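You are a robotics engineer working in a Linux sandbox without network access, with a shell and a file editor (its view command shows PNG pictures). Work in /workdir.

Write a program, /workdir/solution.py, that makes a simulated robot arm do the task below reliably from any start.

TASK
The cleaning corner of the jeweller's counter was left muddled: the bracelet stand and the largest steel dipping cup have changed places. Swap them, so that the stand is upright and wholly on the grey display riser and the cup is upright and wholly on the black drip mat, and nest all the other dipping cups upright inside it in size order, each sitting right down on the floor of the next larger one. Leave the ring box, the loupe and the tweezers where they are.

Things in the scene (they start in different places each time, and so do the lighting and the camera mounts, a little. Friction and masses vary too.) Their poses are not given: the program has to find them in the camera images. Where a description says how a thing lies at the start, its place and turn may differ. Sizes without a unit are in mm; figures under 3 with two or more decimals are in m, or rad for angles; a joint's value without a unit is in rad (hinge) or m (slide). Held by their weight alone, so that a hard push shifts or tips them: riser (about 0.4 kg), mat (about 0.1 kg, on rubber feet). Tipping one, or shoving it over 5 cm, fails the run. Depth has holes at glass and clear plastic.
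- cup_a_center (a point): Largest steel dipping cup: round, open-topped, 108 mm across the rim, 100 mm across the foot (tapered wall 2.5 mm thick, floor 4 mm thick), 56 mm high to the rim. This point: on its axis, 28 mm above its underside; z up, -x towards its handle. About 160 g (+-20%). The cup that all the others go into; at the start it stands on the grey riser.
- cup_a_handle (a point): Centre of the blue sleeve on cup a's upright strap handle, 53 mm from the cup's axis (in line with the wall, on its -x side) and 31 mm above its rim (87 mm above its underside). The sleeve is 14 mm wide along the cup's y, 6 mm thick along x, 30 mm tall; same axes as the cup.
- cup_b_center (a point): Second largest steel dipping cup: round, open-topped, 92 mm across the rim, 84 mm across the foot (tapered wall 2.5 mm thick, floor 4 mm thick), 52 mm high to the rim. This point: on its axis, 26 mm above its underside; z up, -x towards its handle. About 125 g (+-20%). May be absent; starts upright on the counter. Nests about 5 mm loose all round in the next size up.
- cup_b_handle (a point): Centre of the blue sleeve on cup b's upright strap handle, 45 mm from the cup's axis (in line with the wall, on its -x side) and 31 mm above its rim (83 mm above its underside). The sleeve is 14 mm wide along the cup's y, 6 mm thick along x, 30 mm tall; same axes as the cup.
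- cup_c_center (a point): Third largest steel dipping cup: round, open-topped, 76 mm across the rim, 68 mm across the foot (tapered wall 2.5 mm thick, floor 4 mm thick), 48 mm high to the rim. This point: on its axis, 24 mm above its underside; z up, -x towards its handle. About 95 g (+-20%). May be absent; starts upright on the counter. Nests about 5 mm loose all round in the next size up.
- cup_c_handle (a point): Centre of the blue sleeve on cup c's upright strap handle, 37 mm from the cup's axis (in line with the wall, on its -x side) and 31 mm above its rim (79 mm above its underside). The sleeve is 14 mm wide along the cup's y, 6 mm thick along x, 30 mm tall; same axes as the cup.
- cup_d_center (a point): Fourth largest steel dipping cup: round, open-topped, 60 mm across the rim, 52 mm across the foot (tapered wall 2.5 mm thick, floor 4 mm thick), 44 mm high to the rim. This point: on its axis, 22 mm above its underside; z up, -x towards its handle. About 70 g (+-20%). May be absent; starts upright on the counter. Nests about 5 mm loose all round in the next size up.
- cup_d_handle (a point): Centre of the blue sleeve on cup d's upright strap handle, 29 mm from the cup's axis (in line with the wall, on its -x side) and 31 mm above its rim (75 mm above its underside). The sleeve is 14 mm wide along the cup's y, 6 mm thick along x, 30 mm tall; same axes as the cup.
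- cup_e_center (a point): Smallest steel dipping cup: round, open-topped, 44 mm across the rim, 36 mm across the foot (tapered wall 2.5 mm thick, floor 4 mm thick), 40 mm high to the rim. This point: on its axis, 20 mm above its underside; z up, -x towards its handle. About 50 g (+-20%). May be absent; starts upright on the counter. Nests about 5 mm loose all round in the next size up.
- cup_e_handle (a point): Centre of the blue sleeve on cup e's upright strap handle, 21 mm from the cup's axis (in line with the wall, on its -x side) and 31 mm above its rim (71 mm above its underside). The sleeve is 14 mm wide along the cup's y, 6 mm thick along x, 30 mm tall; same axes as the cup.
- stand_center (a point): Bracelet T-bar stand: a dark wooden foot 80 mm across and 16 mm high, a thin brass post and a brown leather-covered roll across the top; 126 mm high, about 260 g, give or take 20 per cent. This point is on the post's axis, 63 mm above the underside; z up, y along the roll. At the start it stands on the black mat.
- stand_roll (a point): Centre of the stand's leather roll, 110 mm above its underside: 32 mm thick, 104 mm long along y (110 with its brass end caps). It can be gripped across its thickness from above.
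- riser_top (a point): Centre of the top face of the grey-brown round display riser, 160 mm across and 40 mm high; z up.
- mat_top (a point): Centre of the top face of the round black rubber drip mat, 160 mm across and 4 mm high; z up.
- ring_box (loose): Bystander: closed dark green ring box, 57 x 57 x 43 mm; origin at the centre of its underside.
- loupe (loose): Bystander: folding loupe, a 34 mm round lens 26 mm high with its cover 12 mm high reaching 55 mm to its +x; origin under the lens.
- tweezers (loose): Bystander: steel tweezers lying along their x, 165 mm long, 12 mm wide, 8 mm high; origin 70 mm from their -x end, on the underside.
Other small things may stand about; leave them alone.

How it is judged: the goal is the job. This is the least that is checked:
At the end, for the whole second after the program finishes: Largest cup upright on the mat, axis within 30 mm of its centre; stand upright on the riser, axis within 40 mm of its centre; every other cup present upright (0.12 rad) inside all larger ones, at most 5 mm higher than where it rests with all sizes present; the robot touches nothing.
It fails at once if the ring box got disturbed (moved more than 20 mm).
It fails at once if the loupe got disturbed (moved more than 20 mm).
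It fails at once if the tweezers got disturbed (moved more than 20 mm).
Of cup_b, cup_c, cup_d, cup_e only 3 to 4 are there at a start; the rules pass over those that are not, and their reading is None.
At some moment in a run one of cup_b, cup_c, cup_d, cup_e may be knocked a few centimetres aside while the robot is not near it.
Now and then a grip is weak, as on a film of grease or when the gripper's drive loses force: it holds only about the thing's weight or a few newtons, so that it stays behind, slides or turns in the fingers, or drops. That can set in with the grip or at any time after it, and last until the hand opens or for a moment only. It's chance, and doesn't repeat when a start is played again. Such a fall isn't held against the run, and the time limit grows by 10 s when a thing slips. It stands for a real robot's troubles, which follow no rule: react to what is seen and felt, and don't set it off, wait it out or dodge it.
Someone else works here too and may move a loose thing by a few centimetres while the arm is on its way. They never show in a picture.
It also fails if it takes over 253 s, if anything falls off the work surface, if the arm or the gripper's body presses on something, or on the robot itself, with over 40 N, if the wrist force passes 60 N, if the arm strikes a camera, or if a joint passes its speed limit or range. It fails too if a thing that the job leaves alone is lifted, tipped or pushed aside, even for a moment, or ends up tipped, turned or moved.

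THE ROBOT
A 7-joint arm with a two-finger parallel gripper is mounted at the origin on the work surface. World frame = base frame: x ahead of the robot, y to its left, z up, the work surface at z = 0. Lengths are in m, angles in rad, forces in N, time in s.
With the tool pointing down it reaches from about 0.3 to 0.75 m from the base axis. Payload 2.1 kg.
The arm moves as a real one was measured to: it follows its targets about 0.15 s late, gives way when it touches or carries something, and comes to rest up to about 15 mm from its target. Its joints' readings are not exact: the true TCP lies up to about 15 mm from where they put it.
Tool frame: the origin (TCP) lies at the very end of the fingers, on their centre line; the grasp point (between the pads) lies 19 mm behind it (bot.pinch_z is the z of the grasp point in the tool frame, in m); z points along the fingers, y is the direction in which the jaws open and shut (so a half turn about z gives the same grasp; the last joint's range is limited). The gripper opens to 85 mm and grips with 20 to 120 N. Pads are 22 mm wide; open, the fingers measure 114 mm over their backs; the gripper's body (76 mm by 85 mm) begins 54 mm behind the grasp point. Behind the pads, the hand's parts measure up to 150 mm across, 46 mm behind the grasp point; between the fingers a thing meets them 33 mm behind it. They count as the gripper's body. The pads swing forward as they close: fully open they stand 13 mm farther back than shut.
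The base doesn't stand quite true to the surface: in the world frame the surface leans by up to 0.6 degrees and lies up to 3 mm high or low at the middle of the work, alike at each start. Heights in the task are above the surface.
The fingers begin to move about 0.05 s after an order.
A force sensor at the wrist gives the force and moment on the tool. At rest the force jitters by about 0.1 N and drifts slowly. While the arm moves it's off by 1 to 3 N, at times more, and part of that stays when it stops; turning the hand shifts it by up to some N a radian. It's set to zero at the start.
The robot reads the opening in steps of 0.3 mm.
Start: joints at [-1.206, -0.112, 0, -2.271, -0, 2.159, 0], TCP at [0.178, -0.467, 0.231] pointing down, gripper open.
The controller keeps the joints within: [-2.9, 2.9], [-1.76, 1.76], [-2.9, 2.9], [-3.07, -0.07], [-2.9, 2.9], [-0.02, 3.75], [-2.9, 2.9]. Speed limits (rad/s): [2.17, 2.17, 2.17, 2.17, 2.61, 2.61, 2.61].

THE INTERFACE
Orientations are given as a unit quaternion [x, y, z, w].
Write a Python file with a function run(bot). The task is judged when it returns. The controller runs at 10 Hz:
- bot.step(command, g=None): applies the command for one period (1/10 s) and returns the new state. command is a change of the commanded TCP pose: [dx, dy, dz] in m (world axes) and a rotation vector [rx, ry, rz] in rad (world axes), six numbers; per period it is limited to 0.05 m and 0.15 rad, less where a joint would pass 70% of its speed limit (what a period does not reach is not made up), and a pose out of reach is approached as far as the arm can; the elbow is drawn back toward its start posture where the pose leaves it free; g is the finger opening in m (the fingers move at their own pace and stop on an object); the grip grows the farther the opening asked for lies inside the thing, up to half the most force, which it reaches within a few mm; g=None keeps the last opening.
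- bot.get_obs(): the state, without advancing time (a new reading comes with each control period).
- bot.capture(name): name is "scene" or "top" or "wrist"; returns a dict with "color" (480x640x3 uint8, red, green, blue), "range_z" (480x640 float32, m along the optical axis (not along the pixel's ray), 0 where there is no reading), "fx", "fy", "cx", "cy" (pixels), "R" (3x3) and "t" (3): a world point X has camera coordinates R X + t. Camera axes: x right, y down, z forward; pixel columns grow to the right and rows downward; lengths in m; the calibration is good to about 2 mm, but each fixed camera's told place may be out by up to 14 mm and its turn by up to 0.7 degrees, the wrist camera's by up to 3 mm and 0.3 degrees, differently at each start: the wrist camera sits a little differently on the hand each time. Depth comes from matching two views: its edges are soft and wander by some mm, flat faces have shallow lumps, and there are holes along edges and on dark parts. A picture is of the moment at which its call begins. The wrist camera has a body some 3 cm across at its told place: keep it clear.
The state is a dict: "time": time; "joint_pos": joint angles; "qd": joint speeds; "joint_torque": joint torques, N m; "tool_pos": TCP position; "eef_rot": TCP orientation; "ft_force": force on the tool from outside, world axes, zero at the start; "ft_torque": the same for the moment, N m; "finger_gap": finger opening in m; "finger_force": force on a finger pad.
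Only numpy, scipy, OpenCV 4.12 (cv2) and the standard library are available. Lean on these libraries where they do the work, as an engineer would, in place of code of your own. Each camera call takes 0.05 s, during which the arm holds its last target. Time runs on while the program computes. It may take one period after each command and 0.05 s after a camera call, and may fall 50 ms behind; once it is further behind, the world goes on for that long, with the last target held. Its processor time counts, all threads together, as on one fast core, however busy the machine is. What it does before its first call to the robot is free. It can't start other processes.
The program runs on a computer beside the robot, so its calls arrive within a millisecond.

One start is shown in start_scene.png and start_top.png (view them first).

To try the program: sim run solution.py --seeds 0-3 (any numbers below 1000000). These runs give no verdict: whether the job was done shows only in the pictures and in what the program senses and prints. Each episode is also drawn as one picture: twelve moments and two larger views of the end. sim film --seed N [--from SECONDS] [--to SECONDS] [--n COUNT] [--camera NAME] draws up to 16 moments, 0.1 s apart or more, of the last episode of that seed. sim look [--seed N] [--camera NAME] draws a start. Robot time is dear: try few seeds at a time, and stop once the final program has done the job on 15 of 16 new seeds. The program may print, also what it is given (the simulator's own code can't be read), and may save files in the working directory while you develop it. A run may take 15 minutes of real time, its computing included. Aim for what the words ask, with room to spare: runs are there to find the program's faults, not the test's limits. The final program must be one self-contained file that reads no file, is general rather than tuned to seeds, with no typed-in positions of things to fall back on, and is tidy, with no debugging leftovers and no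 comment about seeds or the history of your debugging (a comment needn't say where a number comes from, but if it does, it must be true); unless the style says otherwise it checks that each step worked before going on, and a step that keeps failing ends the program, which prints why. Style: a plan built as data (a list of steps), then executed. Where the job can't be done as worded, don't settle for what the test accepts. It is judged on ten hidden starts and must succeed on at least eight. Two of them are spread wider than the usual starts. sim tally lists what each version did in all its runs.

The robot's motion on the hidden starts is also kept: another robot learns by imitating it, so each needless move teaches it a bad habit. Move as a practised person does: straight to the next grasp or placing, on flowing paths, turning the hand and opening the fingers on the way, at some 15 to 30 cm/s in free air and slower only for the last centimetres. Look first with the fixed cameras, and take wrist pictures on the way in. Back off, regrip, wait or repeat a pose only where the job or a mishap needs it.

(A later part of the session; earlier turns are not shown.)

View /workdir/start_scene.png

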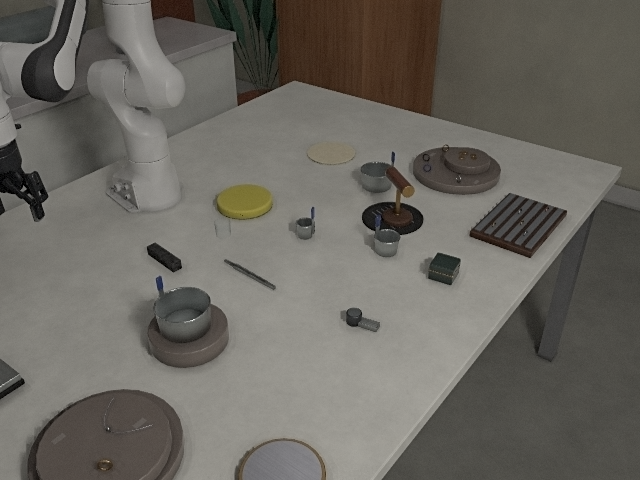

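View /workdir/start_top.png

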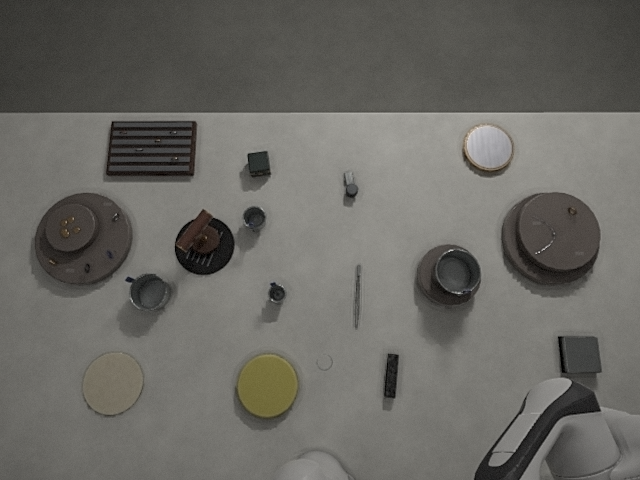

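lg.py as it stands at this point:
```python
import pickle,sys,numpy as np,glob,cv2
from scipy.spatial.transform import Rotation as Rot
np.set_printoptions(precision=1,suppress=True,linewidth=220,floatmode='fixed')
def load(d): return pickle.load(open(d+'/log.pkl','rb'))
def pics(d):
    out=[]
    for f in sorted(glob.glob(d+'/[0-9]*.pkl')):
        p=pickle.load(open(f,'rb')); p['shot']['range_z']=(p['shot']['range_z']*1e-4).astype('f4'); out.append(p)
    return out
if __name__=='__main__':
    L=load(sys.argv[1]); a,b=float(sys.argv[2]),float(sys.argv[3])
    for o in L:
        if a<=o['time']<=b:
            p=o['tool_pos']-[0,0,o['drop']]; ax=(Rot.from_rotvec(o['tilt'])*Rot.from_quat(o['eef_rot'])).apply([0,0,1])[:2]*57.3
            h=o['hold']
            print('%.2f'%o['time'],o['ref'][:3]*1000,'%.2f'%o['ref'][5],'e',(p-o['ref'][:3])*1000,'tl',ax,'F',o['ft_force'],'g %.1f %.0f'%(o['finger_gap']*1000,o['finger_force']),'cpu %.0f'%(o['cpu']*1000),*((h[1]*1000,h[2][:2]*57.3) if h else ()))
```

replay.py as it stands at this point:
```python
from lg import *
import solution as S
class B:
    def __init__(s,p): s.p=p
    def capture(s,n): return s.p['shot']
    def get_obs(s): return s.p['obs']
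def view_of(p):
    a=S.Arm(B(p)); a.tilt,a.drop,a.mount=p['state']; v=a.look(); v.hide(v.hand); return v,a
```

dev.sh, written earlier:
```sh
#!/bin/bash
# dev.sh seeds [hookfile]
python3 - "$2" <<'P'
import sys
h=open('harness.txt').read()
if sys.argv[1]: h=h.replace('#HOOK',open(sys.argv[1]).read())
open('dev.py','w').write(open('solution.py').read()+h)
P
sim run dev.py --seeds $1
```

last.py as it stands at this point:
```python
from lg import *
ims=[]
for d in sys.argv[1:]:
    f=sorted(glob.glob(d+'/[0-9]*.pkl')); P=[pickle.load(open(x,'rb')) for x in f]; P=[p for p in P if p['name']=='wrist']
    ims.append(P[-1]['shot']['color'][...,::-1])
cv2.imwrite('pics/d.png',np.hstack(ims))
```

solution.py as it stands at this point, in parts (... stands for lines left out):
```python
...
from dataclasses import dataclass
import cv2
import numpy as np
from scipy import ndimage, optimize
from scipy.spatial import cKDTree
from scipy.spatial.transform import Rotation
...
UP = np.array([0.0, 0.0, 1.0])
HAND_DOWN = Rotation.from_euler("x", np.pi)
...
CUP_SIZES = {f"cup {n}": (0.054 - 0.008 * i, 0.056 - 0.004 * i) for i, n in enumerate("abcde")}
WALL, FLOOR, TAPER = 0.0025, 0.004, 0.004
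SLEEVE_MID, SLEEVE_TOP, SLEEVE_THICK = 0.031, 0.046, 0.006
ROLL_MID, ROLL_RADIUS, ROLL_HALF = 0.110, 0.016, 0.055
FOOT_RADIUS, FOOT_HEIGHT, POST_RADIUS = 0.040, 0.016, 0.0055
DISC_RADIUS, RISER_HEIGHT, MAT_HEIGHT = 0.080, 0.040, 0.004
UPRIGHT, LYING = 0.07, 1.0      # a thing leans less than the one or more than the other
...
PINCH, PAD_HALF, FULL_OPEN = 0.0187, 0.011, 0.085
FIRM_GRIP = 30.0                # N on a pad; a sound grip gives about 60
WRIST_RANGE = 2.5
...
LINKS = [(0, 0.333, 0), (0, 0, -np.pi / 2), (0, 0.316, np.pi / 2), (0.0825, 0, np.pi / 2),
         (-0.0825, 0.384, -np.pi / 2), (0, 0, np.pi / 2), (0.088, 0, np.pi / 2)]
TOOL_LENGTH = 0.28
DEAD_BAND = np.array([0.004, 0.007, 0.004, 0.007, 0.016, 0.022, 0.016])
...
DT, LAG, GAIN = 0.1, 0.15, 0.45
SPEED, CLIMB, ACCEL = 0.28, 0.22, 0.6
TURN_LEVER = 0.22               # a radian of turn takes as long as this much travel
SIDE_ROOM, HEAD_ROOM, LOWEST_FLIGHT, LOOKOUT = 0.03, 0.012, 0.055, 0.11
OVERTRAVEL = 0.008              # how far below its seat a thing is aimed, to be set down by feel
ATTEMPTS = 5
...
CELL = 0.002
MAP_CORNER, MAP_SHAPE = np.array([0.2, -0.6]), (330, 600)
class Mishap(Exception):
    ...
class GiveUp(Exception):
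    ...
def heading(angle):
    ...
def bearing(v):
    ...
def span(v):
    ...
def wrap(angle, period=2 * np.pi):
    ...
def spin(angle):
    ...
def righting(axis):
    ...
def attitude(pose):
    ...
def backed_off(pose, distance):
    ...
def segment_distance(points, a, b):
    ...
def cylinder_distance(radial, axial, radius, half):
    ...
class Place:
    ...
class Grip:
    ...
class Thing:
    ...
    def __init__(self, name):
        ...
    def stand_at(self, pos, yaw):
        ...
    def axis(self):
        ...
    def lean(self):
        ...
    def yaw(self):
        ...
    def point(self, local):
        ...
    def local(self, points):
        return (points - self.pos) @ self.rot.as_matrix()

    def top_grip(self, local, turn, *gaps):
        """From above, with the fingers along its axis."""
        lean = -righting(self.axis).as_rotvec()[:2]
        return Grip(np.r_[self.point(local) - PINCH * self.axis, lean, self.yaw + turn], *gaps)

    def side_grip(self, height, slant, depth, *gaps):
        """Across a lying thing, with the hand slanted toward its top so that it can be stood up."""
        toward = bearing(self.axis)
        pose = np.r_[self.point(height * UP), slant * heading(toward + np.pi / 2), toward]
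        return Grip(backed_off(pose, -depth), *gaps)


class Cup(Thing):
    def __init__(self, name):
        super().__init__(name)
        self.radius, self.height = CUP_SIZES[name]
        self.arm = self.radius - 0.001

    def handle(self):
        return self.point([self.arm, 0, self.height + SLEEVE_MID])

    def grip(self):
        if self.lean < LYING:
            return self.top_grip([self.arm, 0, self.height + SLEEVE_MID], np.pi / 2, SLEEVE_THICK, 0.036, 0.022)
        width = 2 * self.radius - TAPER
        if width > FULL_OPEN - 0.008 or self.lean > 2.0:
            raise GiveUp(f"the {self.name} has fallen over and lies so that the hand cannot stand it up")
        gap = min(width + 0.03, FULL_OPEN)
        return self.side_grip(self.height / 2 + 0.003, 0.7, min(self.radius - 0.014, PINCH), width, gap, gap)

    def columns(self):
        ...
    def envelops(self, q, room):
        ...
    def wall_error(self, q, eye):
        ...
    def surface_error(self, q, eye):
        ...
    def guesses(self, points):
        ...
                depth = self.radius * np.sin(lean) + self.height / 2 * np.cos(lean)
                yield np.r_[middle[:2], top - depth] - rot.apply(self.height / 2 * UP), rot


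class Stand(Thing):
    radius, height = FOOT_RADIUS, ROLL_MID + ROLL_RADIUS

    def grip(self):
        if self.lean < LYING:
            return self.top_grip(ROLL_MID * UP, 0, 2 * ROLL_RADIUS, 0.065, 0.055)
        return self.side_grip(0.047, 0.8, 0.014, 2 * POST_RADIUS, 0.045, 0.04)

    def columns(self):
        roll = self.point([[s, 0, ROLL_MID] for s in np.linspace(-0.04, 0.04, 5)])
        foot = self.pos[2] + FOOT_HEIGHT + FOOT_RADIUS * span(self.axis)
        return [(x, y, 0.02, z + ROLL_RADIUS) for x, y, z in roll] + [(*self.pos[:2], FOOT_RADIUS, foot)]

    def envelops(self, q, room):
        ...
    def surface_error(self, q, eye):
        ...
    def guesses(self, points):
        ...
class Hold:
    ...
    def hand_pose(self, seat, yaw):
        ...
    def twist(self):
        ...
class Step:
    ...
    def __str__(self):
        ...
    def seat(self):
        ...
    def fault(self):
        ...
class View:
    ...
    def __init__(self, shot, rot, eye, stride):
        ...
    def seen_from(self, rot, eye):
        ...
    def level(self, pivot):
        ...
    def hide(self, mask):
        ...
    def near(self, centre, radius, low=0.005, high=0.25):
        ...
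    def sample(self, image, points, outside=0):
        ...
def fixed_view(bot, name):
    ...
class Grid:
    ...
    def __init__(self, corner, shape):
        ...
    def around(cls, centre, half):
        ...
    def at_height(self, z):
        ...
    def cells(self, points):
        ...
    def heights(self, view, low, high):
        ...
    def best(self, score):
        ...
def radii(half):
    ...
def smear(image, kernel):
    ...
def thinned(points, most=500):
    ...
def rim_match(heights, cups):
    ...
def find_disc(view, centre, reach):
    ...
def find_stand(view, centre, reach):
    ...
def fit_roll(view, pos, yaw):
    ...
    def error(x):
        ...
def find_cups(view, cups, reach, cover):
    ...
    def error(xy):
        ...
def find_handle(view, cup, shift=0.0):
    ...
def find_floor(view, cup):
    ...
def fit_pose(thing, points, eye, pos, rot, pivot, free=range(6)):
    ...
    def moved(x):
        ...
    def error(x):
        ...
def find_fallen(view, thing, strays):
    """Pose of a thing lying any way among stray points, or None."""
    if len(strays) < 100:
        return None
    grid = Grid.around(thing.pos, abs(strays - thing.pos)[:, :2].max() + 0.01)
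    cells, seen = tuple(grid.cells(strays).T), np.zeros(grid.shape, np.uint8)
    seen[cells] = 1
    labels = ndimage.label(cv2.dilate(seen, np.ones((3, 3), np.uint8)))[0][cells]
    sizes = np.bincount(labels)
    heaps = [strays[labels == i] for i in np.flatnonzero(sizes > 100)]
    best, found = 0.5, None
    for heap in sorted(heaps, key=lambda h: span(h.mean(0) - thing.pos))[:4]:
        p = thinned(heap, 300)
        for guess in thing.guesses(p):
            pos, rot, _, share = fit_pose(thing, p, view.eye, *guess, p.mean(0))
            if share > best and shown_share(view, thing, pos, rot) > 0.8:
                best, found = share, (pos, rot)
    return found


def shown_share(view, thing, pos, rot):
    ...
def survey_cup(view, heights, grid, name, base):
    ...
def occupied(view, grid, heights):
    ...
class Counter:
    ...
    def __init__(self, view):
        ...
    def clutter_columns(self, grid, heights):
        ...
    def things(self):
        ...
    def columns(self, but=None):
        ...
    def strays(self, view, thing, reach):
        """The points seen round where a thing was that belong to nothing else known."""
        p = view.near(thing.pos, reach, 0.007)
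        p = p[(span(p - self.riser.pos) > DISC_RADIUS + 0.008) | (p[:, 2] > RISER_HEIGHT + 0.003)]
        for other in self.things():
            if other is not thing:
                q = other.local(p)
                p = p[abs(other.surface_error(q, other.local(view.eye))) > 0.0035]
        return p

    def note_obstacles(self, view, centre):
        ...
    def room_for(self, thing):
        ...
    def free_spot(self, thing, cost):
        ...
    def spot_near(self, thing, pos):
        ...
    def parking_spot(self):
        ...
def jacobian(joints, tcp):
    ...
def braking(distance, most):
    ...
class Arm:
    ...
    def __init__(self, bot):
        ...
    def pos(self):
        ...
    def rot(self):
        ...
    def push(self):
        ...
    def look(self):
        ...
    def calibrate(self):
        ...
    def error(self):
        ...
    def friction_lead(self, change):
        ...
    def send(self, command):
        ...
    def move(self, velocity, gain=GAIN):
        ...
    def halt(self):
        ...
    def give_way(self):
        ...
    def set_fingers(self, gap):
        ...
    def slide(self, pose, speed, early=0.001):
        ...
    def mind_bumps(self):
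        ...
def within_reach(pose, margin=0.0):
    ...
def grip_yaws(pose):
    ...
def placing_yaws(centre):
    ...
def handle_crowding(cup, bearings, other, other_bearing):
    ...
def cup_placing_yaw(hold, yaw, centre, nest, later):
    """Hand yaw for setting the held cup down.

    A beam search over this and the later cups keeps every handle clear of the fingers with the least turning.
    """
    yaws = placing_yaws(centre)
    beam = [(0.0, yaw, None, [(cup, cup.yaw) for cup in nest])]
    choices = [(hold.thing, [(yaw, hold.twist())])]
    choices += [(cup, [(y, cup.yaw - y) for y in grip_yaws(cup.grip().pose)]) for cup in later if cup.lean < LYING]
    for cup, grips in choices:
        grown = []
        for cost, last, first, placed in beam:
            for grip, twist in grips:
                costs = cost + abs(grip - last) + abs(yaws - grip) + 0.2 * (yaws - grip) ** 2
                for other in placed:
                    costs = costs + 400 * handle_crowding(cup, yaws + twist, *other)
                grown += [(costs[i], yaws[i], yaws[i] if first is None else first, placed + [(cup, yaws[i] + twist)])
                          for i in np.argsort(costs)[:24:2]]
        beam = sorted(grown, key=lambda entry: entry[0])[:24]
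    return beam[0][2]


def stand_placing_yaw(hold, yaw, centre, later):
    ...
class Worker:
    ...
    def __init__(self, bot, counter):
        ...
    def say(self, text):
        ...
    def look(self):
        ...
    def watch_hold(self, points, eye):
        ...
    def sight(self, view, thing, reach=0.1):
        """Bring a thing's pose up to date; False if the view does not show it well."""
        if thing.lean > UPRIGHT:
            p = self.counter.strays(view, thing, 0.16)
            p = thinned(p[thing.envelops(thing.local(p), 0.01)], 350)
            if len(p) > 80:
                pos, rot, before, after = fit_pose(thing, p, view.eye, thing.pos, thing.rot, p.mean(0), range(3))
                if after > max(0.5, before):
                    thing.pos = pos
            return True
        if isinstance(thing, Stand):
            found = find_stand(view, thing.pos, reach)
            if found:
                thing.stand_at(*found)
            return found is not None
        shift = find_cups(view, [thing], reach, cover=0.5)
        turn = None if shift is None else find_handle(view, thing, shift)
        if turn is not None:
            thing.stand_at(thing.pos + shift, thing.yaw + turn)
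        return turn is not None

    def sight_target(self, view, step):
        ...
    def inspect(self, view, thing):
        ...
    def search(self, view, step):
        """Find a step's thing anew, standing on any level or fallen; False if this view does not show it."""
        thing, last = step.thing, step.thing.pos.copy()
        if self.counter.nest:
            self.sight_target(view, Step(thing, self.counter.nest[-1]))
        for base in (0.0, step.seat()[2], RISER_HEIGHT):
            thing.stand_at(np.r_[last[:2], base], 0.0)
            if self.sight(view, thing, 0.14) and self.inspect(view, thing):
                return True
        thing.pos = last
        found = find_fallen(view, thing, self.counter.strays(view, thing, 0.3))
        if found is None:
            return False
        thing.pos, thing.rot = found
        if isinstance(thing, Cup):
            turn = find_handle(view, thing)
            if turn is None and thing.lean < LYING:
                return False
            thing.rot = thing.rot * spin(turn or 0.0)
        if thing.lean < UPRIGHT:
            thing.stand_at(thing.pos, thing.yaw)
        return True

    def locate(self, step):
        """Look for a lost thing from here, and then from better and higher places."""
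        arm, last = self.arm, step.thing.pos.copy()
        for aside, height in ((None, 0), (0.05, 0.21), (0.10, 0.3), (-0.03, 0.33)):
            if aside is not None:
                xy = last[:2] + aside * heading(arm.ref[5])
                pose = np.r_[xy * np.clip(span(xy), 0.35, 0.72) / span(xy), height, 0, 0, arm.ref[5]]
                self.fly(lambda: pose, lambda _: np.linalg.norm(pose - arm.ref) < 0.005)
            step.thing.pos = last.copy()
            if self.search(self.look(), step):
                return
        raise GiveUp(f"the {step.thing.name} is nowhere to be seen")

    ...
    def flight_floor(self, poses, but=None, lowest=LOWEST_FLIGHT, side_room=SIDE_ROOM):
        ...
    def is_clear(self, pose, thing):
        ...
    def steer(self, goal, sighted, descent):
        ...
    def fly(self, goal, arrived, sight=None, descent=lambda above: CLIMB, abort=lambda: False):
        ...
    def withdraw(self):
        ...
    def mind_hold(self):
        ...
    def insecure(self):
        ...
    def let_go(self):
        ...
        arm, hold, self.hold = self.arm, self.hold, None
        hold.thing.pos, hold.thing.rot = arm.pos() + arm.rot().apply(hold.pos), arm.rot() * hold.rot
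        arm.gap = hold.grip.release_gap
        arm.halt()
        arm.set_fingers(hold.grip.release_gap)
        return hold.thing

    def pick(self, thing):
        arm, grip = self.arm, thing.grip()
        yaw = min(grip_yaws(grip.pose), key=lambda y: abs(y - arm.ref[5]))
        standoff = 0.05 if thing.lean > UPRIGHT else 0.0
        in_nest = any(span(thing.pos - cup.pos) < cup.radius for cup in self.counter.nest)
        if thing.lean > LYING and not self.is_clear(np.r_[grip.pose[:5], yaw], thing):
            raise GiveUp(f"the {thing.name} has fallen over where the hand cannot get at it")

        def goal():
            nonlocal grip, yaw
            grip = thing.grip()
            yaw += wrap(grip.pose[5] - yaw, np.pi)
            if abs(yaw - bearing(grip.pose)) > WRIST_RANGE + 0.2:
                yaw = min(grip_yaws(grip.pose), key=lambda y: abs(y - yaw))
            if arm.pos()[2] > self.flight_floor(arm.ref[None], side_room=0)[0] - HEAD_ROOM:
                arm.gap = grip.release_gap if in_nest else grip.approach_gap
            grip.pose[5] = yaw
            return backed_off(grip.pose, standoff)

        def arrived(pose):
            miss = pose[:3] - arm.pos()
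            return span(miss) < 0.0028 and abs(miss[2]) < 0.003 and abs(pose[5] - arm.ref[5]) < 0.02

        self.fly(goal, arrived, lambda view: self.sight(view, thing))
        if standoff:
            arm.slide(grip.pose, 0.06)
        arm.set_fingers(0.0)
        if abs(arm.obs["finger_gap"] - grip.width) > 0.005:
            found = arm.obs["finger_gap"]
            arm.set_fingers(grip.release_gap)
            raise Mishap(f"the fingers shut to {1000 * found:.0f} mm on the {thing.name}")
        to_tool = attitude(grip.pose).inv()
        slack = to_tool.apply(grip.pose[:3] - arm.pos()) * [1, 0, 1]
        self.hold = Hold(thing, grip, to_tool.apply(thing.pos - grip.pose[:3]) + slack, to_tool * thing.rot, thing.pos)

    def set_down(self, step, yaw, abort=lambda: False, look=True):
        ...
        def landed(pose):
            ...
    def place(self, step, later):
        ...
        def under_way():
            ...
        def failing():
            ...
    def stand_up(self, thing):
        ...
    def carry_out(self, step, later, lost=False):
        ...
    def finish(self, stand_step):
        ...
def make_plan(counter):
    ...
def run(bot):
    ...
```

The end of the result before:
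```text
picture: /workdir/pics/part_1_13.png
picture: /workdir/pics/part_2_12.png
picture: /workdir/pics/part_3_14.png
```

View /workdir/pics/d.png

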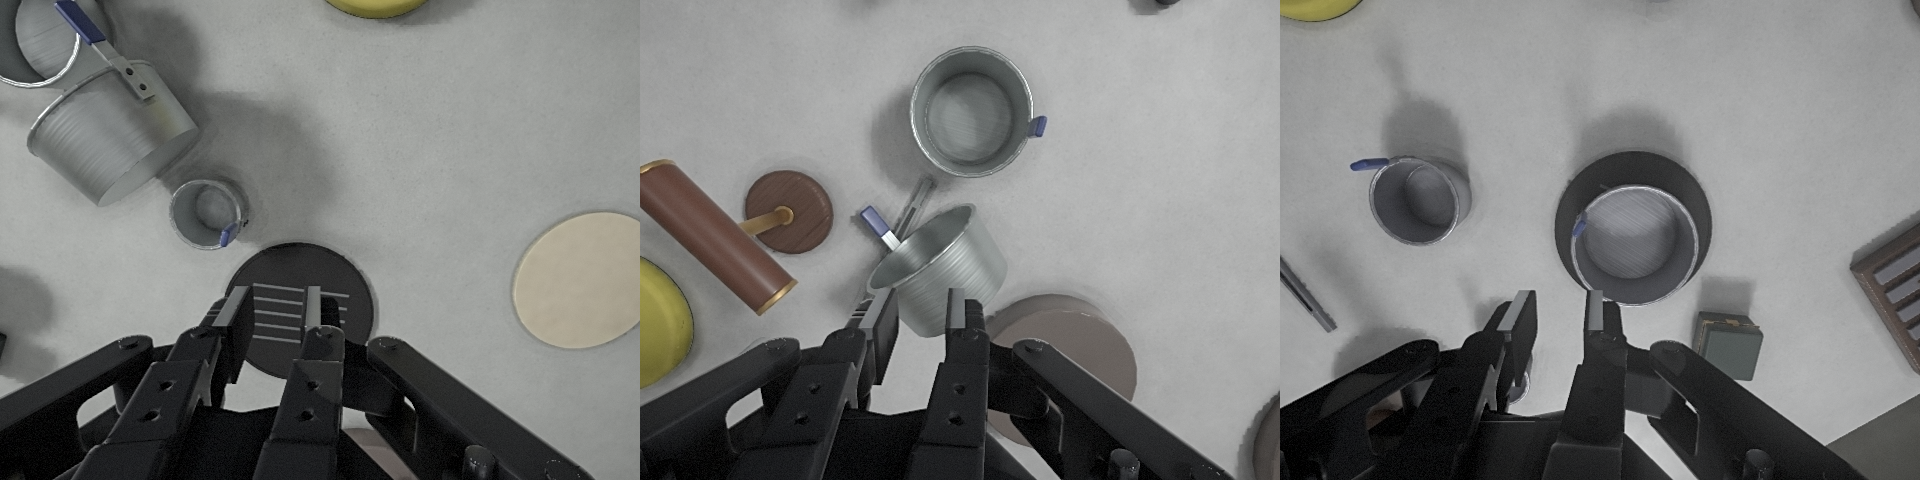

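```bash
cd /workdir; python3 - <<'E'
s=open('solution.py').read()
def rep(a,b):
    global s
    assert a in s,a
    s=s.replace(a,b)
rep('''    def side_grip(self, height, slant, depth, *gaps):
        """Across a lying thing, with the hand slanted toward its top so that it can be stood up."""
        toward = bearing(self.axis)
        pose = np.r_[self.point(height * UP), slant * heading(toward + np.pi / 2), toward]
        return Grip(backed_off(pose, -depth), *gaps)
''','''    def side_grip(self, point, slant, depth, *gaps):
        """On a lying thing, to depth past point, with the hand slanted toward its top so as to stand it up."""
        toward = bearing(self.axis)
        return Grip(backed_off(np.r_[point, slant * heading(toward + np.pi / 2), toward], -depth), *gaps)
''')
rep('''    def grip(self):
        if self.lean < LYING:
            return self.top_grip([self.arm, 0, self.height + SLEEVE_MID], np.pi / 2, SLEEVE_THICK, 0.036, 0.022)
        width = 2 * self.radius - TAPER
        if width > FULL_OPEN - 0.008 or self.lean > 2.0:
            raise GiveUp(f"the {self.name} has fallen over and lies so that the hand cannot stand it up")
        gap = min(width + 0.03, FULL_OPEN)
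        return self.side_grip(self.height / 2 + 0.003, 0.7, min(self.radius - 0.014, PINCH), width, gap, gap)
''','''    def grips(self):
        """By the sleeve; when it lies, round the body if it is small, or else on the wall at either side."""
        if self.lean < LYING:
            return [self.top_grip([self.arm, 0, self.height + SLEEVE_MID], np.pi / 2, SLEEVE_THICK, 0.036, 0.022)]
        width = 2 * self.radius - TAPER
        if width + 0.025 < FULL_OPEN:
            return [self.side_grip(self.point((self.height / 2 + 0.003) * UP), slant, self.radius - 0.015,
                                   width, width + 0.025, width + 0.025) for slant in (0.75, 0.55)]
        across = np.r_[(self.radius - 0.004) * heading(bearing(self.axis) + np.pi / 2), 0]
        return [self.side_grip(self.point((self.height - 0.008) * UP) + side * across, slant, 0.012, 0.007, 0.03, 0.026)
                for slant in (0.8, 0.55) for side in (1, -1)]
''')
rep('''    def grip(self):
        if self.lean < LYING:
            return self.top_grip(ROLL_MID * UP, 0, 2 * ROLL_RADIUS, 0.065, 0.055)
        return self.side_grip(0.047, 0.8, 0.014, 2 * POST_RADIUS, 0.045, 0.04)
''','''    def grips(self):
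        """By the roll; when it lies, by the post."""
        if self.lean < LYING:
            return [self.top_grip(ROLL_MID * UP, 0, 2 * ROLL_RADIUS, 0.065, 0.055)]
        return [self.side_grip(self.point(0.047 * UP), slant, 0.014, 2 * POST_RADIUS, 0.045, 0.04)
                for slant in (0.8, 0.6)]
''')
rep("grip_yaws(cup.grip().pose)]) for cup in later if cup.lean < LYING]","grip_yaws(cup.grips()[0].pose)])\n                for cup in later if cup.lean < LYING]")
rep('''    def pick(self, thing):
        arm, grip = self.arm, thing.grip()
        yaw = min(grip_yaws(grip.pose), key=lambda y: abs(y - arm.ref[5]))
''','''    def choose_grip(self, thing):
        """Which of a thing's grips to use, and at which hand yaw."""
        for i, grip in enumerate(thing.grips()):
            for yaw in sorted(grip_yaws(grip.pose), key=lambda y: abs(y - self.arm.ref[5])):
                if thing.lean < LYING or self.is_clear(np.r_[grip.pose[:5], yaw], thing):
                    return i, yaw
        raise GiveUp(f"the {thing.name} has fallen over where the hand cannot get at it")

    def pick(self, thing):
        arm, grip = self.arm, None
        which, yaw = self.choose_grip(thing)
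''')
rep('''        if thing.lean > LYING and not self.is_clear(np.r_[grip.pose[:5], yaw], thing):
            raise GiveUp(f"the {thing.name} has fallen over where the hand cannot get at it")
''','')
rep("grip = thing.grip()\n","grip = thing.grips()[which]\n")
rep('''        if abs(arm.obs["finger_gap"] - grip.width) > 0.005:
            found = arm.obs["finger_gap"]
            arm.set_fingers(grip.release_gap)
            raise Mishap(f"the fingers shut to {1000 * found:.0f} mm on the {thing.name}")
''','''        gap = arm.obs["finger_gap"]
        if not 0.35 * grip.width < gap < grip.width + 0.006:
            arm.set_fingers(grip.release_gap)
            raise Mishap(f"the fingers shut to {1000 * gap:.0f} mm on the {thing.name}")
        grip.width = gap
''')
rep('''                p = p[abs(other.surface_error(q, other.local(view.eye))) > 0.0035]
        return p
''','''                p = p[abs(other.surface_error(q, other.local(view.eye))) > 0.0035]
        distance, column = cKDTree(self.clutter[:, :2]).query(p[:, :2])
        return p[(distance > 0.02) | (p[:, 2] > np.r_[self.clutter[:, 3], 0][column] + 0.008)]
''')
rep("if share > best and shown_share","if share > best and rot.apply(UP)[2] > -0.4 and shown_share")
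rep('''        thing.pos = last
        found =''','''        thing.pos = last
        for other in self.counter.things():
            if other is not thing and other not in self.counter.nest:
                self.sight(view, other)
        found =''')
rep('''            step.thing.pos = last.copy()
            if self.search(self.look(), step):
                return
''','''            thing.pos, before = last.copy(), None
            for _ in range(15):
                if not self.search(self.look(), step):
                    break
                now = np.r_[thing.pos, thing.point(thing.height * UP)]
                if thing.lean < UPRIGHT or (before is not None and abs(now - before).max() < 0.002):
                    return
                before = now
                for _ in range(3):
                    arm.move(np.zeros(6))
''')
rep('''        """Look for a lost thing from here, and then from better and higher places."""
        arm, last = self.arm, step.thing.pos.copy()''','''        """Look for a lost thing from here, then from better and higher places; let a fallen one come to rest."""
        arm, thing, last = self.arm, step.thing, step.thing.pos.copy()''')
rep('''                pos, rot, before, after = fit_pose(thing, p, view.eye, thing.pos, thing.rot, p.mean(0), range(3))
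                if after > max(0.5, before):
                    thing.pos = pos
''','''                free = (0, 1, 2, 5) if thing.lean > LYING else (0, 1, 2)
                pos, rot, before, after = fit_pose(thing, p, view.eye, thing.pos, thing.rot, p.mean(0), free)
                if after > max(0.5, before):
                    thing.pos, thing.rot = pos, rot
''')
open('solution.py','w').write(s)
E
cat > replay.py <<'E'
from lg import *
import solution as S, time
class B:
    def __init__(s,p): s.p=p
    def capture(s,n): return s.p['shot']
    def get_obs(s): return s.p['obs']
def worker_at(P,i):
    C=S.Counter(S.fixed_view(B(P[0]),'top')); p=P[i]; w=S.Worker(B(P[1]),C); w.arm=S.Arm(B(p)); a=w.arm; a.tilt,a.drop,a.mount=p['state']; a.ref[:3]=a.pos()
    T={t.name:t for t in C.things()}
    for n,pos,rot in p['things']: T[n].pos,T[n].rot=pos.copy(),rot
    C.nest=[c for c in C.cups if S.span(c.pos-C.mat.pos)<.04 and c.pos[2]<.025]
    if p['hold']: w.hold=S.Hold(T[p['hold'][0]],None,p['hold'][1],p['hold'][3],None)
    return w,T
def draw(v,t):
    im=v.shot['color'][...,::-1].copy()
    lat=np.mgrid[-0.056:0.057:0.003, -0.056:0.057:0.003, 0:0.127:0.003].reshape(3, -1).T
    q=lat[abs(t.surface_error(lat,-S.UP))<.0006][::3]
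    if isinstance(t,S.Cup): q=np.vstack([q,[[t.arm,0,t.height+z] for z in np.linspace(0,.046,30)]])
    p=v.rot.inv().apply(t.point(q)-v.eye); uv=p[:,:2]/p[:,2:]*v.shot['fx']+[v.shot['cx'],v.shot['cy']]
    for u in uv: cv2.circle(im,(int(u[0]),int(u[1])),0,(0,0,255))
    return im
E
cat > t4.py <<'E'
from replay import *
ims=[]
for d,n in (('data/r_220702178','cup a'),('data/r_220700040','cup a'),('data/r_220737239','cup b')):
    P=pics(d); w,T=worker_at(P,len(P)-1); v=w.look(); t=time.process_time()
    ok=w.search(v,S.Step(T[n],w.counter.mat)); print(ok,T[n].pos*1000,T[n].lean,time.process_time()-t); ims.append(draw(v,T[n]))
cv2.imwrite('pics/d.png',np.hstack(ims))
E
python3 t4.py
```

View /workdir/pics/d.png

```text
True [497.6 167.2  49.3] 1.50150097556953 0.548604044
True [ 481.6 -133.8   49.7] 1.4641599590889545 0.3848112709999998
False [582.4 196.7 139.1] 0.0 0.554311443
```

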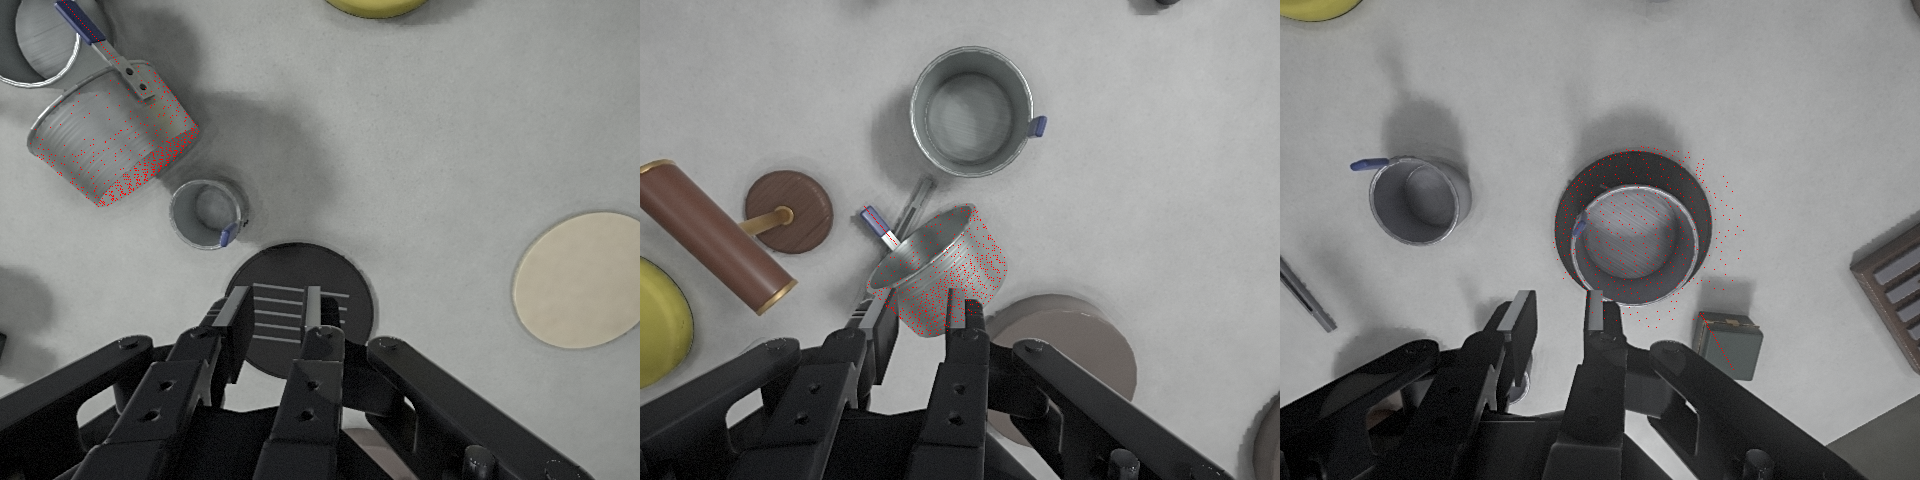

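```bash
cd /workdir; python3 - <<'E'
s=open('solution.py').read()
a='''        return [self.side_grip(self.point((self.height - 0.008) * UP) + side * across, slant, 0.012, 0.007, 0.03, 0.026)
                for slant in (0.8, 0.55) for side in (1, -1)]
'''
b='''        walls = [self.point((self.height - 0.008) * UP) + side * across for side in (1, -1)]
        return [self.side_grip(wall, slant, 0.012, 0.007, 0.03, 0.026)
                for slant in (0.8, 0.55) for wall in walls if np.linalg.norm(wall - self.handle()) > 0.052]
'''
assert a in s
open('solution.py','w').write(s.replace(a,b))
E
python3 lg.py data/r_220619057 2.6 8 | cut -c1-105; echo; python3 lg.py data/r_220619057 14.6 16.4 | cut -c1-105;  echo; python3 lg.py data/r_220619057 43.5 46.4 | cut -c1-105; ./dev.sh 12,14,15 hook_drop.txt > out.txt; cat out.txt
```

```text
2.73 [ 616.1 -288.5  190.6] -1.31 e [ 0.6 -2.8  3.4] tl [0.0 0.3] F [ 0.9  0.9 -0.4] g 65.0 0 cpu 8
2.83 [ 625.6 -284.6  180.5] -1.31 e [-0.7 -5.8  6.2] tl [-0.0  0.3] F [ 0.1 -0.5 -0.2] g 65.0 0 cpu 0
2.92 [ 632.3 -281.9  171.2] -1.32 e [-1.1 -6.2  5.9] tl [-0.3  0.3] F [ 0.1 -0.1  0.1] g 65.0 0 cpu 1
3.08 [ 636.7 -280.1  157.1] -1.32 e [ 0.2 -4.9  0.4] tl [-0.7  0.3] F [ 1.3  0.4 -0.7] g 65.0 0 cpu 8
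3.17 [ 639.8 -279.2  141.2] -1.32 e [-2.5 -5.3  3.3] tl [-1.1  0.3] F [-1.1 -1.0  0.3] g 65.0 0 cpu 2
3.27 [ 641.6 -278.6  126.5] -1.32 e [-3.7 -5.1  1.5] tl [-1.3  0.4] F [-0.7  0.3  0.0] g 65.0 0 cpu 0
3.38 [ 642.5 -278.4  115.4] -1.32 e [-2.9 -4.0 -2.7] tl [-1.2  0.4] F [ 0.5  0.1 -1.3] g 65.0 0 cpu 0
3.48 [ 642.9 -278.2  107.4] -1.32 e [-1.0 -3.0 -3.7] tl [-0.9  0.2] F [ 0.5  0.1 -0.9] g 65.0 0 cpu 2
3.58 [ 643.1 -278.2  102.0] -1.32 e [ 0.6 -2.5 -1.6] tl [-0.6 -0.1] F [-0.2  0.5 -0.4] g 65.0 0 cpu 2
3.67 [ 643.2 -278.1   98.7] -1.32 e [ 1.8 -2.7  1.1] tl [-0.3 -0.4] F [ 0.2 -0.3  0.5] g 65.0 0 cpu 1
3.77 [ 643.2 -278.1   96.8] -1.32 e [ 1.9 -3.3  1.9] tl [-0.2 -0.6] F [ 0.0 -0.3  0.8] g 65.0 0 cpu 0
3.88 [ 643.3 -278.1   95.9] -1.32 e [ 1.3 -3.6  1.3] tl [-0.2 -0.8] F [-0.4 -0.2  0.4] g 65.0 0 cpu 2
3.98 [ 643.3 -278.1   95.4] -1.32 e [ 0.7 -3.7  0.3] tl [-0.3 -0.9] F [0.3 0.2 0.1] g 65.0 0 cpu 0
4.08 [ 643.3 -278.1   95.2] -1.32 e [ 0.4 -3.4 -0.5] tl [-0.3 -0.9] F [-0.1  0.1 -0.4] g 65.0 0 cpu 2
4.17 [ 643.3 -278.1   95.1] -1.32 e [ 0.6 -2.5 -0.8] tl [-0.2 -0.8] F [0.2 0.2 0.3] g 65.0 0 cpu 0
4.28 [ 643.3 -278.1   95.0] -1.32 e [ 0.9 -1.8 -0.8] tl [-0.1 -0.6] F [-0.0  0.3  0.2] g 59.2 0 cpu 0
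4.38 [ 643.3 -278.1   95.0] -1.32 e [ 1.0 -1.5 -1.0] tl [-0.1 -0.5] F [ 0.1  0.2 -0.1] g 44.4 0 cpu 1
4.47 [ 643.3 -278.1   95.0] -1.32 e [ 1.5 -1.5 -0.9] tl [-0.0 -0.5] F [ 1.2 -0.6  0.4] g 30.5 62 cpu 0
4.58 [ 643.3 -278.1   95.0] -1.32 e [ 1.6 -1.4 -0.9] tl [ 0.0 -0.5] F [-0.1 -0.4  1.9] g 30.5 60 cpu 0
4.67 [ 643.3 -278.1   95.0] -1.32 e [ 1.7 -1.5 -0.7] tl [ 0.0 -0.5] F [-0.0 -0.2 -1.1] g 30.5 60 cpu 0 [-
4.78 [ 643.3 -278.1  101.0] -1.32 e [ 2.2 -1.3 -4.5] tl [ 0.2 -0.4] F [-0.6  0.5 -5.1] g 30.5 60 cpu 0 [-
4.88 [ 643.3 -278.1  113.0] -1.32 e [ 3.9 -0.7 -6.1] tl [ 0.7 -0.1] F [ 0.1  1.5 -4.7] g 30.5 60 cpu 0 [-
4.97 [ 643.3 -278.1  131.0] -1.32 e [ 5.7  0.1 -4.5] tl [1.1 0.2] F [ 0.3  0.7 -3.9] g 30.5 60 cpu 0 [-1.
5.08 [ 643.3 -278.1  148.9] -1.32 e [5.0 1.2 0.3] tl [1.2 0.4] F [ 1.0 -1.3 -2.0] g 30.5 60 cpu 0 [-1.8 -
5.17 [ 641.7 -272.3  163.0] -1.32 e [2.1 1.1 2.0] tl [0.6 0.9] F [-1.5 -1.0 -1.5] g 30.5 60 cpu 0 [-1.8 -
5.33 [ 638.7 -260.7  173.6] -1.32 e [ 0.7  7.2 -1.6] tl [-0.4  1.3] F [ 0.3 -0.1 -2.7] g 30.5 60 cpu 12 [
5.42 [ 634.1 -243.3  181.1] -1.32 e [ 5.7  1.0 -6.8] tl [-0.5  1.3] F [ 0.0 -1.6 -5.4] g 30.5 60 cpu 1 [-
5.53 [ 628.0 -220.1  186.1] -1.32 e [12.0 -6.8 -5.7] tl [-0.2  1.0] F [ 0.8 -1.2 -3.5] g 30.5 60 cpu 1 [-
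5.67 [ 620.9 -193.0  189.1] -1.32 e [11.7 -0.3  1.2] tl [-0.3  0.7] F [ 0.1  1.1 -2.3] g 30.5 60 cpu 14 [
5.78 [ 614.3 -168.0  190.8] -1.32 e [ 9.8 -6.3  2.8] tl [-0.4  0.5] F [ 0.8  0.0 -3.2] g 30.5 60 cpu 1 [-
5.88 [ 608.8 -147.1  191.7] -1.32 e [ 5.2 -7.5  1.7] tl [-0.6  0.4] F [-0.1  1.3 -2.9] g 30.5 60 cpu 3 [-
6.03 [ 604.3 -130.0  187.6] -1.32 e [-3.4 -0.5  1.3] tl [-0.8 -0.3] F [-0.6  2.7 -2.7] g 30.5 60 cpu 16 [
6.12 [ 600.8 -116.6  180.6] -1.32 e [-5.0 -6.7  3.2] tl [-0.6 -0.7] F [-1.2 -0.8 -3.0] g 30.5 60 cpu 1 [-
6.22 [ 598.1 -106.5  174.1] -1.32 e [-5.4 -9.0  2.1] tl [-0.4 -0.8] F [-1.4 -0.9 -3.4] g 30.5 60 cpu 1 [-
6.38 [596.2 -99.4 168.0] -1.32 e [-5.2 -4.0 -1.3] tl [-0.2 -0.9] F [ 0.5  0.5 -3.7] g 30.5 60 cpu 16 [-1.
6.47 [595.0 -94.7 155.9] -1.32 e [-6.6 -4.1  3.9] tl [-0.3 -0.8] F [ 0.1 -0.7 -1.6] g 30.5 60 cpu 2 [-1.8
6.58 [594.3 -91.8 146.0] -1.32 e [-9.4 -3.1  2.2] tl [-0.5 -0.6] F [-1.3  0.2 -4.1] g 30.5 60 cpu 1 [-1.8
6.72 [593.8 -90.2 139.2] -1.32 e [-8.2 -1.0 -4.1] tl [-0.5 -0.5] F [ 0.3  0.2 -3.8] g 30.5 60 cpu 16 [-1.
6.83 [593.6 -89.4 138.0] -1.32 e [-5.9 -1.5 -5.1] tl [-0.1 -0.5] F [-0.4  0.1 -3.1] g 30.5 60 cpu 0 [-1.8
6.92 [593.5 -89.1 133.3] -1.32 e [-4.4 -1.7 -0.2] tl [ 0.1 -0.5] F [ 0.1  0.2 -2.1] g 30.5 60 cpu 0 [-1.8
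7.08 [593.5 -88.9 124.9] -1.32 e [-3.3 -1.9  4.2] tl [ 0.2 -0.5] F [ 0.4  0.2 -2.9] g 30.5 60 cpu 20 [-1.
7.17 [593.5 -88.8 115.6] -1.32 e [-3.0 -2.3  7.1] tl [ 0.1 -0.4] F [-0.1 -0.1 -3.0] g 30.5 60 cpu 1 [-1.8
7.28 [593.5 -88.8 108.2] -1.32 e [-2.4 -2.9  5.0] tl [-0.0 -0.3] F [ 0.0 -1.4 -2.9] g 30.5 60 cpu 0 [-1.8
7.38 [593.5 -88.7 102.5] -1.32 e [-1.9 -3.1  0.8] tl [-0.1 -0.3] F [-0.4  0.0 -3.6] g 30.5 60 cpu 1 [-1.8
7.47 [593.4 -88.7  98.1] -1.32 e [-1.2 -3.0 -1.6] tl [-0.1 -0.2] F [-0.1  0.4 -3.8] g 30.5 60 cpu 0 [-1.8
7.58 [593.4 -88.7  94.8] -1.32 e [-0.4 -2.7 -1.4] tl [-0.0 -0.2] F [-0.6 -0.0 -3.6] g 30.5 60 cpu 1 [-1.8
7.67 [593.4 -88.7  92.2] -1.32 e [ 0.3 -2.4  0.7] tl [ 0.1 -0.3] F [ 0.1 -0.1 -2.8] g 30.5 60 cpu 0 [-1.8
7.78 [593.4 -88.7  89.7] -1.32 e [ 0.5 -2.1  3.1] tl [ 0.1 -0.3] F [ 0.2 -0.1 -2.4] g 30.5 60 cpu 0 [-1.8
7.88 [593.4 -88.7  87.2] -1.32 e [ 0.4 -2.1  4.1] tl [ 0.0 -0.3] F [-0.2 -0.3 -2.2] g 30.5 60 cpu 0 [-1.8
7.97 [593.4 -88.7  84.9] -1.32 e [ 1.0 -1.9  4.6] tl [ 0.1 -0.4] F [-1.8 -0.1  3.2] g 30.5 61 cpu 1 [-1.8

14.72 [ 589.2 -228.5  226.2] -1.92 e [4.3 2.0 4.5] tl [ 1.0 -0.5] F [ 0.4 -1.2 -0.2] g 4.8 61 cpu 16 [ -4
14.82 [ 589.2 -240.2  214.2] -1.92 e [ 4.5  5.8 10.2] tl [ 0.6 -0.4] F [ 0.6  1.0 -1.5] g 4.8 61 cpu 0 [ 
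14.93 [ 589.1 -248.6  201.3] -1.91 e [0.3 7.4 7.2] tl [-0.6 -0.1] F [-1.3  0.7 -2.4] g 4.8 61 cpu 0 [ -4.
15.07 [ 589.1 -254.3  191.8] -1.91 e [-2.6  2.1 -8.3] tl [-1.5  0.1] F [ 0.3 -1.2 -2.2] g 4.8 61 cpu 16 [
15.18 [ 589.1 -257.9  185.2] -1.91 e [-1.5  2.0 -8.2] tl [-1.4 -0.0] F [ 0.1 -0.3 -2.7] g 4.8 61 cpu 2 [ 
15.28 [ 589.1 -259.9  181.0] -1.91 e [ 0.5  1.8 -4.1] tl [-0.9 -0.2] F [-0.5  0.5 -2.0] g 4.8 61 cpu 1 [ 
15.43 [ 589.1 -261.0  178.5] -1.91 e [ 2.7  0.9 -0.5] tl [-0.4 -0.3] F [-0.0 -0.1 -1.7] g 4.8 61 cpu 20 [
15.53 [ 591.5 -261.0  170.0] -1.91 e [1.6 1.4 7.4] tl [-0.2 -0.3] F [ 0.1 -0.2 -0.5] g 4.8 61 cpu 0 [ -4.
15.62 [ 592.8 -261.0  155.5] -1.91 e [ 1.1  3.6 13.9] tl [-0.1 -0.2] F [-0.3 -0.7  0.8] g 4.8 61 cpu 1 [ 
15.78 [ 593.5 -261.0  139.5] -1.91 e [0.0 6.2 3.3] tl [-0.5 -0.1] F [-0.6  0.1 -2.6] g 4.8 61 cpu 21 [ -4
15.88 [ 593.3 -260.4  125.8] -1.91 e [0.8 5.0 2.1] tl [-0.5 -0.2] F [ 1.7 -0.2 -2.3] g 4.8 61 cpu 3 [ -4.
15.97 [ 593.1 -260.2  116.5] -1.91 e [1.3 3.0 0.0] tl [-0.4 -0.3] F [-0.7 -0.0 -1.2] g 4.8 61 cpu 1 [ -4.
16.12 [ 593.1 -260.1  106.7] -1.91 e [ 1.4  0.1 -0.3] tl [-0.3 -0.4] F [ 0.2 -0.5 -2.2] g 4.8 61 cpu 16 [
16.23 [ 593.6 -259.5   97.6] -1.91 e [ 1.0 -0.7  5.2] tl [-0.1 -0.4] F [ 0.4 -0.8 -0.6] g 4.8 61 cpu 2 [ 
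16.32 [ 593.8 -259.2   90.5] -1.91 e [0.5 0.1 6.5] tl [-0.0 -0.4] F [ 0.0  0.0 -1.2] g 4.8 61 cpu 1 [ -4.

43.58 [683.4  28.0 162.3] 0.61 e [-6.9 -3.2 -0.6] tl [-0.2 -0.2] F [-0.5  0.9  1.3] g 36.1 0 cpu 12
43.67 [685.3  38.7 162.3] 0.61 e [-5.3 -7.2 -0.1] tl [-0.1 -0.2] F [ 0.1 -1.3  0.2] g 36.1 0 cpu 0
43.77 [686.8  46.4 162.3] 0.61 e [-3.5 -7.6 -0.2] tl [-0.1 -0.1] F [-0.3 -0.8  0.9] g 36.1 0 cpu 0
43.92 [687.7  51.6 162.3] 0.61 e [-0.8 -2.6 -1.6] tl [-0.2 -0.1] F [ 0.2  0.6 -0.2] g 36.1 0 cpu 15
44.02 [689.3  55.8 156.3] 0.58 e [ 1.1 -4.3  4.2] tl [ 0.0 -0.1] F [-1.1  0.6  0.6] g 36.1 0 cpu 0
44.12 [691.2  58.2 147.4] 0.53 e [ 2.5 -5.5 10.0] tl [ 0.2 -0.1] F [ 0.5 -0.5  0.5] g 36.1 0 cpu 2
44.27 [692.8  59.2 137.7] 0.48 e [ 2.7 -5.1  4.8] tl [-0.1 -0.2] F [-1.1 -0.8  0.4] g 36.1 0 cpu 16
44.38 [694.2  59.9 131.1] 0.44 e [ 2.2 -3.8  2.4] tl [-0.3 -0.2] F [-0.5 -2.2 -0.6] g 36.1 0 cpu 0
44.48 [695.1  60.5 123.6] 0.40 e [ 1.8 -1.7  2.2] tl [-0.3 -0.4] F [-0.3 -1.6  0.5] g 36.1 0 cpu 2
44.62 [695.8  60.9 111.5] 0.38 e [-0.3  0.2 -0.8] tl [-0.9 -0.6] F [1.9 0.6 0.7] g 36.1 0 cpu 15
44.73 [696.7  61.4 111.3] 0.35 e [-2.3 -0.9 -6.1] tl [-1.2 -0.7] F [-0.1 -1.1 -0.6] g 36.1 0 cpu 1
44.83 [697.3  61.7 105.2] 0.32 e [ 0.5 -1.4  0.9] tl [-0.5 -0.5] F [ 1.3 -0.3  1.2] g 36.1 0 cpu 2
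44.98 [697.7  62.0  93.0] 0.31 e [ 1.7 -0.8  6.1] tl [-0.1 -0.3] F [ 0.2  0.1 -0.6] g 36.1 0 cpu 13
45.08 [697.7  62.0  92.9] 0.31 e [ 1.3 -0.4 -0.3] tl [-0.2 -0.2] F [ 0.2 -0.4 -1.5] g 36.1 0 cpu 1
45.17 [697.7  62.0  98.7] 0.31 e [ 2.0 -0.3 -5.1] tl [-0.1 -0.2] F [-0.8 -0.1 -0.7] g 36.1 0 cpu 1
45.33 [697.3  61.9 105.0] 0.34 e [ 5.6  0.0 -0.9] tl [ 0.6 -0.1] F [-0.4 -0.6  0.4] g 36.1 0 cpu 12
45.42 [697.0  61.8 105.0] 0.37 e [6.5 0.1 3.6] tl [ 0.9 -0.1] F [ 0.7 -0.3  2.0] g 36.1 0 cpu 0
45.52 [696.8  61.8  99.0] 0.38 e [ 2.0 -0.4  4.5] tl [ 0.2 -0.2] F [ 0.2 -0.0  2.0] g 36.1 0 cpu 1
45.67 [696.7  61.8  87.0] 0.39 e [-6.7 -1.1 -2.2] tl [-0.8 -0.3] F [-0.8  0.9  1.2] g 36.1 0 cpu 15
45.77 [696.7  61.8  75.0] 0.39 e [-7.2 -1.8 -0.8] tl [-0.8 -0.3] F [-0.5  0.1  0.0] g 36.1 0 cpu 2
45.88 [696.7  61.9  66.3] 0.38 e [-5.5 -2.8 -0.5] tl [-0.5 -0.3] F [-0.7 -0.6 -0.4] g 36.1 0 cpu 2
45.98 [696.7  61.9  60.4] 0.38 e [-3.8 -3.1 -0.6] tl [-0.2 -0.3] F [ 0.2 -0.2  0.4] g 36.1 0 cpu 0
46.08 [696.7  61.9  56.6] 0.38 e [-2.7 -2.8  0.1] tl [-0.0 -0.2] F [ 0.0 -0.8 -0.1] g 36.1 0 cpu 0
46.17 [696.7  61.9  54.5] 0.38 e [-2.1 -2.3  1.2] tl [ 0.1 -0.2] F [ 0.2 -0.6 -0.0] g 36.1 0 cpu 1
46.27 [696.7  61.9  53.3] 0.38 e [-1.6 -1.7  2.2] tl [ 0.2 -0.2] F [-0.1 -0.6  0.5] g 36.1 0 cpu 0
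46.38 [696.7  61.9  52.8] 0.38 e [-1.0 -1.0  2.5] tl [ 0.2 -0.2] F [ 0.1 -0.3  0.7] g 36.1 0 cpu 3
seed 12: ran (56.47 s, 3.32 s of it while the program computed)
  peaks (forces smoothed over 0.04 s; joint_speed as a share of its limit): {'wrist_N': 9.44, 'joint_speed': 0.69}; upsets: ['cup_c knocked at 14.1 s']
  printed:
    plan: stand to a free spot; cup a to mat; stand to riser; cup b to cup a; cup c to cup b; cup d to cup c; cup e to cup d
     10.8 s  stand to a free spot: done
    DROP cup a 14.6 [ 0.576 -0.227  0.128] [ 0.   -0.   -0.03]
     15.1 s  cup a to mat: the grip on the cup a was failing, so it was set down
       located cup a [ 0.581 -0.277  0.04 ] lean 0.00 yaw 1.71 toward 0.00
     22.6 s  cup a to mat: done
     30.3 s  stand to riser: done
    DROP cup b 34.6 [0.544 0.188 0.208] [0.   0.28 0.01]
     35.2 s  cup b to cup a: the cup b slipped out of the fingers
       located cup b [0.495 0.363 0.004] lean 0.00 yaw 2.81 toward 0.00
     37.9 s  cup b to cup a: the wrist camera does not show what it should
       located cup b [0.487 0.24  0.07 ] lean 1.09 yaw -0.85 toward -1.14
     39.5 s  standing the cup b up
     44.9 s  cup b to cup a: the fingers shut to 2 mm on the cup b
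       located cup b [0.484 0.229 0.072] lean 1.10 yaw -0.83 toward -1.18
     46.4 s  standing the cup b up
     50.1 s  cup b to cup a: the fingers shut to 2 mm on the cup b
       located cup b [0.486 0.228 0.071] lean 1.06 yaw 1.28 toward -1.14
     50.6 s  standing the cup b up
     55.1 s  cup b to cup a: the fingers shut to 1 mm on the cup b
    stopped: cup b to cup a failed 5 times
    data/r_220898357
seed 14: ran (92.07 s, 5.78 s of it while the program computed)
  peaks (forces smoothed over 0.04 s; joint_speed as a share of its limit): {'wrist_N': 8.61, 'joint_speed': 0.83}; upsets: ['cup_e knocked at 44.2 s']
  printed:
    plan: stand to a free spot; cup a to mat; stand to riser; cup b to cup a; cup c to cup b; cup d to cup c; cup e to cup d
     11.2 s  stand to a free spot: done
    DROP cup a 15.6 [0.591 0.088 0.187] [ 0.    0.09 -0.05]
     16.1 s  cup a to mat: the cup a slipped out of the fingers
       located cup a [0.617 0.145 0.004] lean 0.00 yaw -2.07 toward 0.00
     16.1 s  cup a to mat: done
     23.4 s  stand to riser: done
     28.4 s  cup b to cup a: the grip on the cup b was failing, so it was set down
       located cup b [ 0.392  0.269 -0.   ] lean 0.00 yaw -2.81 toward 0.00
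    DROP cup b 31.9 [0.549 0.149 0.207] [ 0.09 -0.05 -0.03]
     32.5 s  cup b to cup a: the cup b slipped out of the fingers
       located cup b [0.6   0.155 0.044] lean 0.95 yaw -2.76 toward -0.70
     52.6 s  cup b to cup a: the hand did not get to its goal
       located cup b [0.603 0.157 0.045] lean 0.95 yaw -2.70 toward -0.71
     71.7 s  cup b to cup a: the hand did not get to its goal
       located cup b [0.601 0.158 0.044] lean 0.94 yaw -2.76 toward -0.71
     90.8 s  cup b to cup a: the hand did not get to its goal
    stopped: cup b to cup a failed 5 times
    data/r_220939473
seed 15: ran (72.5 s, 2.15 s of it while the program computed)
  peaks (forces smoothed over 0.04 s; joint_speed as a share of its limit): {'wrist_N': 6.94, 'joint_speed': 0.45}; upsets: ['cup_d knocked at 31.7 s']
  printed:
    plan: stand to a free spot; cup a to mat; stand to riser; cup b to cup a; cup c to cup b; cup d to cup c
      8.8 s  stand to a free spot: done
    DROP cup a 15.2 [ 0.511 -0.125  0.226] [-0.01 -0.28 -0.12]
     15.9 s  cup a to mat: the cup a slipped out of the fingers
       located cup a [ 0.542 -0.171 -0.   ] lean 0.00 yaw 2.30 toward 0.00
     22.3 s  cup a to mat: done
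     29.9 s  stand to riser: done
    DROP cup b 34.1 [ 0.479 -0.02   0.198] [ 0.06 -0.27  0.05]
     34.7 s  cup b to cup a: the cup b slipped out of the fingers
       located cup b [ 0.44  -0.052 -0.   ] lean 0.00 yaw 1.48 toward 0.00
     41.8 s  cup b to cup a: done
    DROP cup c 45.9 [ 0.473 -0.34   0.202] [ 0.1  -0.16  0.01]
     46.5 s  cup c to cup b: the cup c slipped out of the fingers
       located cup c [ 0.491 -0.298  0.006] lean 0.16 yaw -2.02 toward 1.89
     56.4 s  cup c to cup b: done
    DROP cup d 62.0 [ 0.592 -0.271  0.2  ] [-0.06 -0.25  0.  ]
     62.5 s  cup d to cup c: the cup d slipped out of the fingers
       located cup d [ 0.567 -0.187 -0.   ] lean 0.00 yaw 0.34 toward 0.00
     70.3 s  cup d to cup c: done
     71.0 s  all in place
    data/r_220948699
seed 12 drawn, picture: /workdir/pics/film_36_12.png
seed 14 drawn, picture: /workdir/pics/film_36_14.png
seed 15 drawn, picture: /workdir/pics/film_36_15.png
3 run
```

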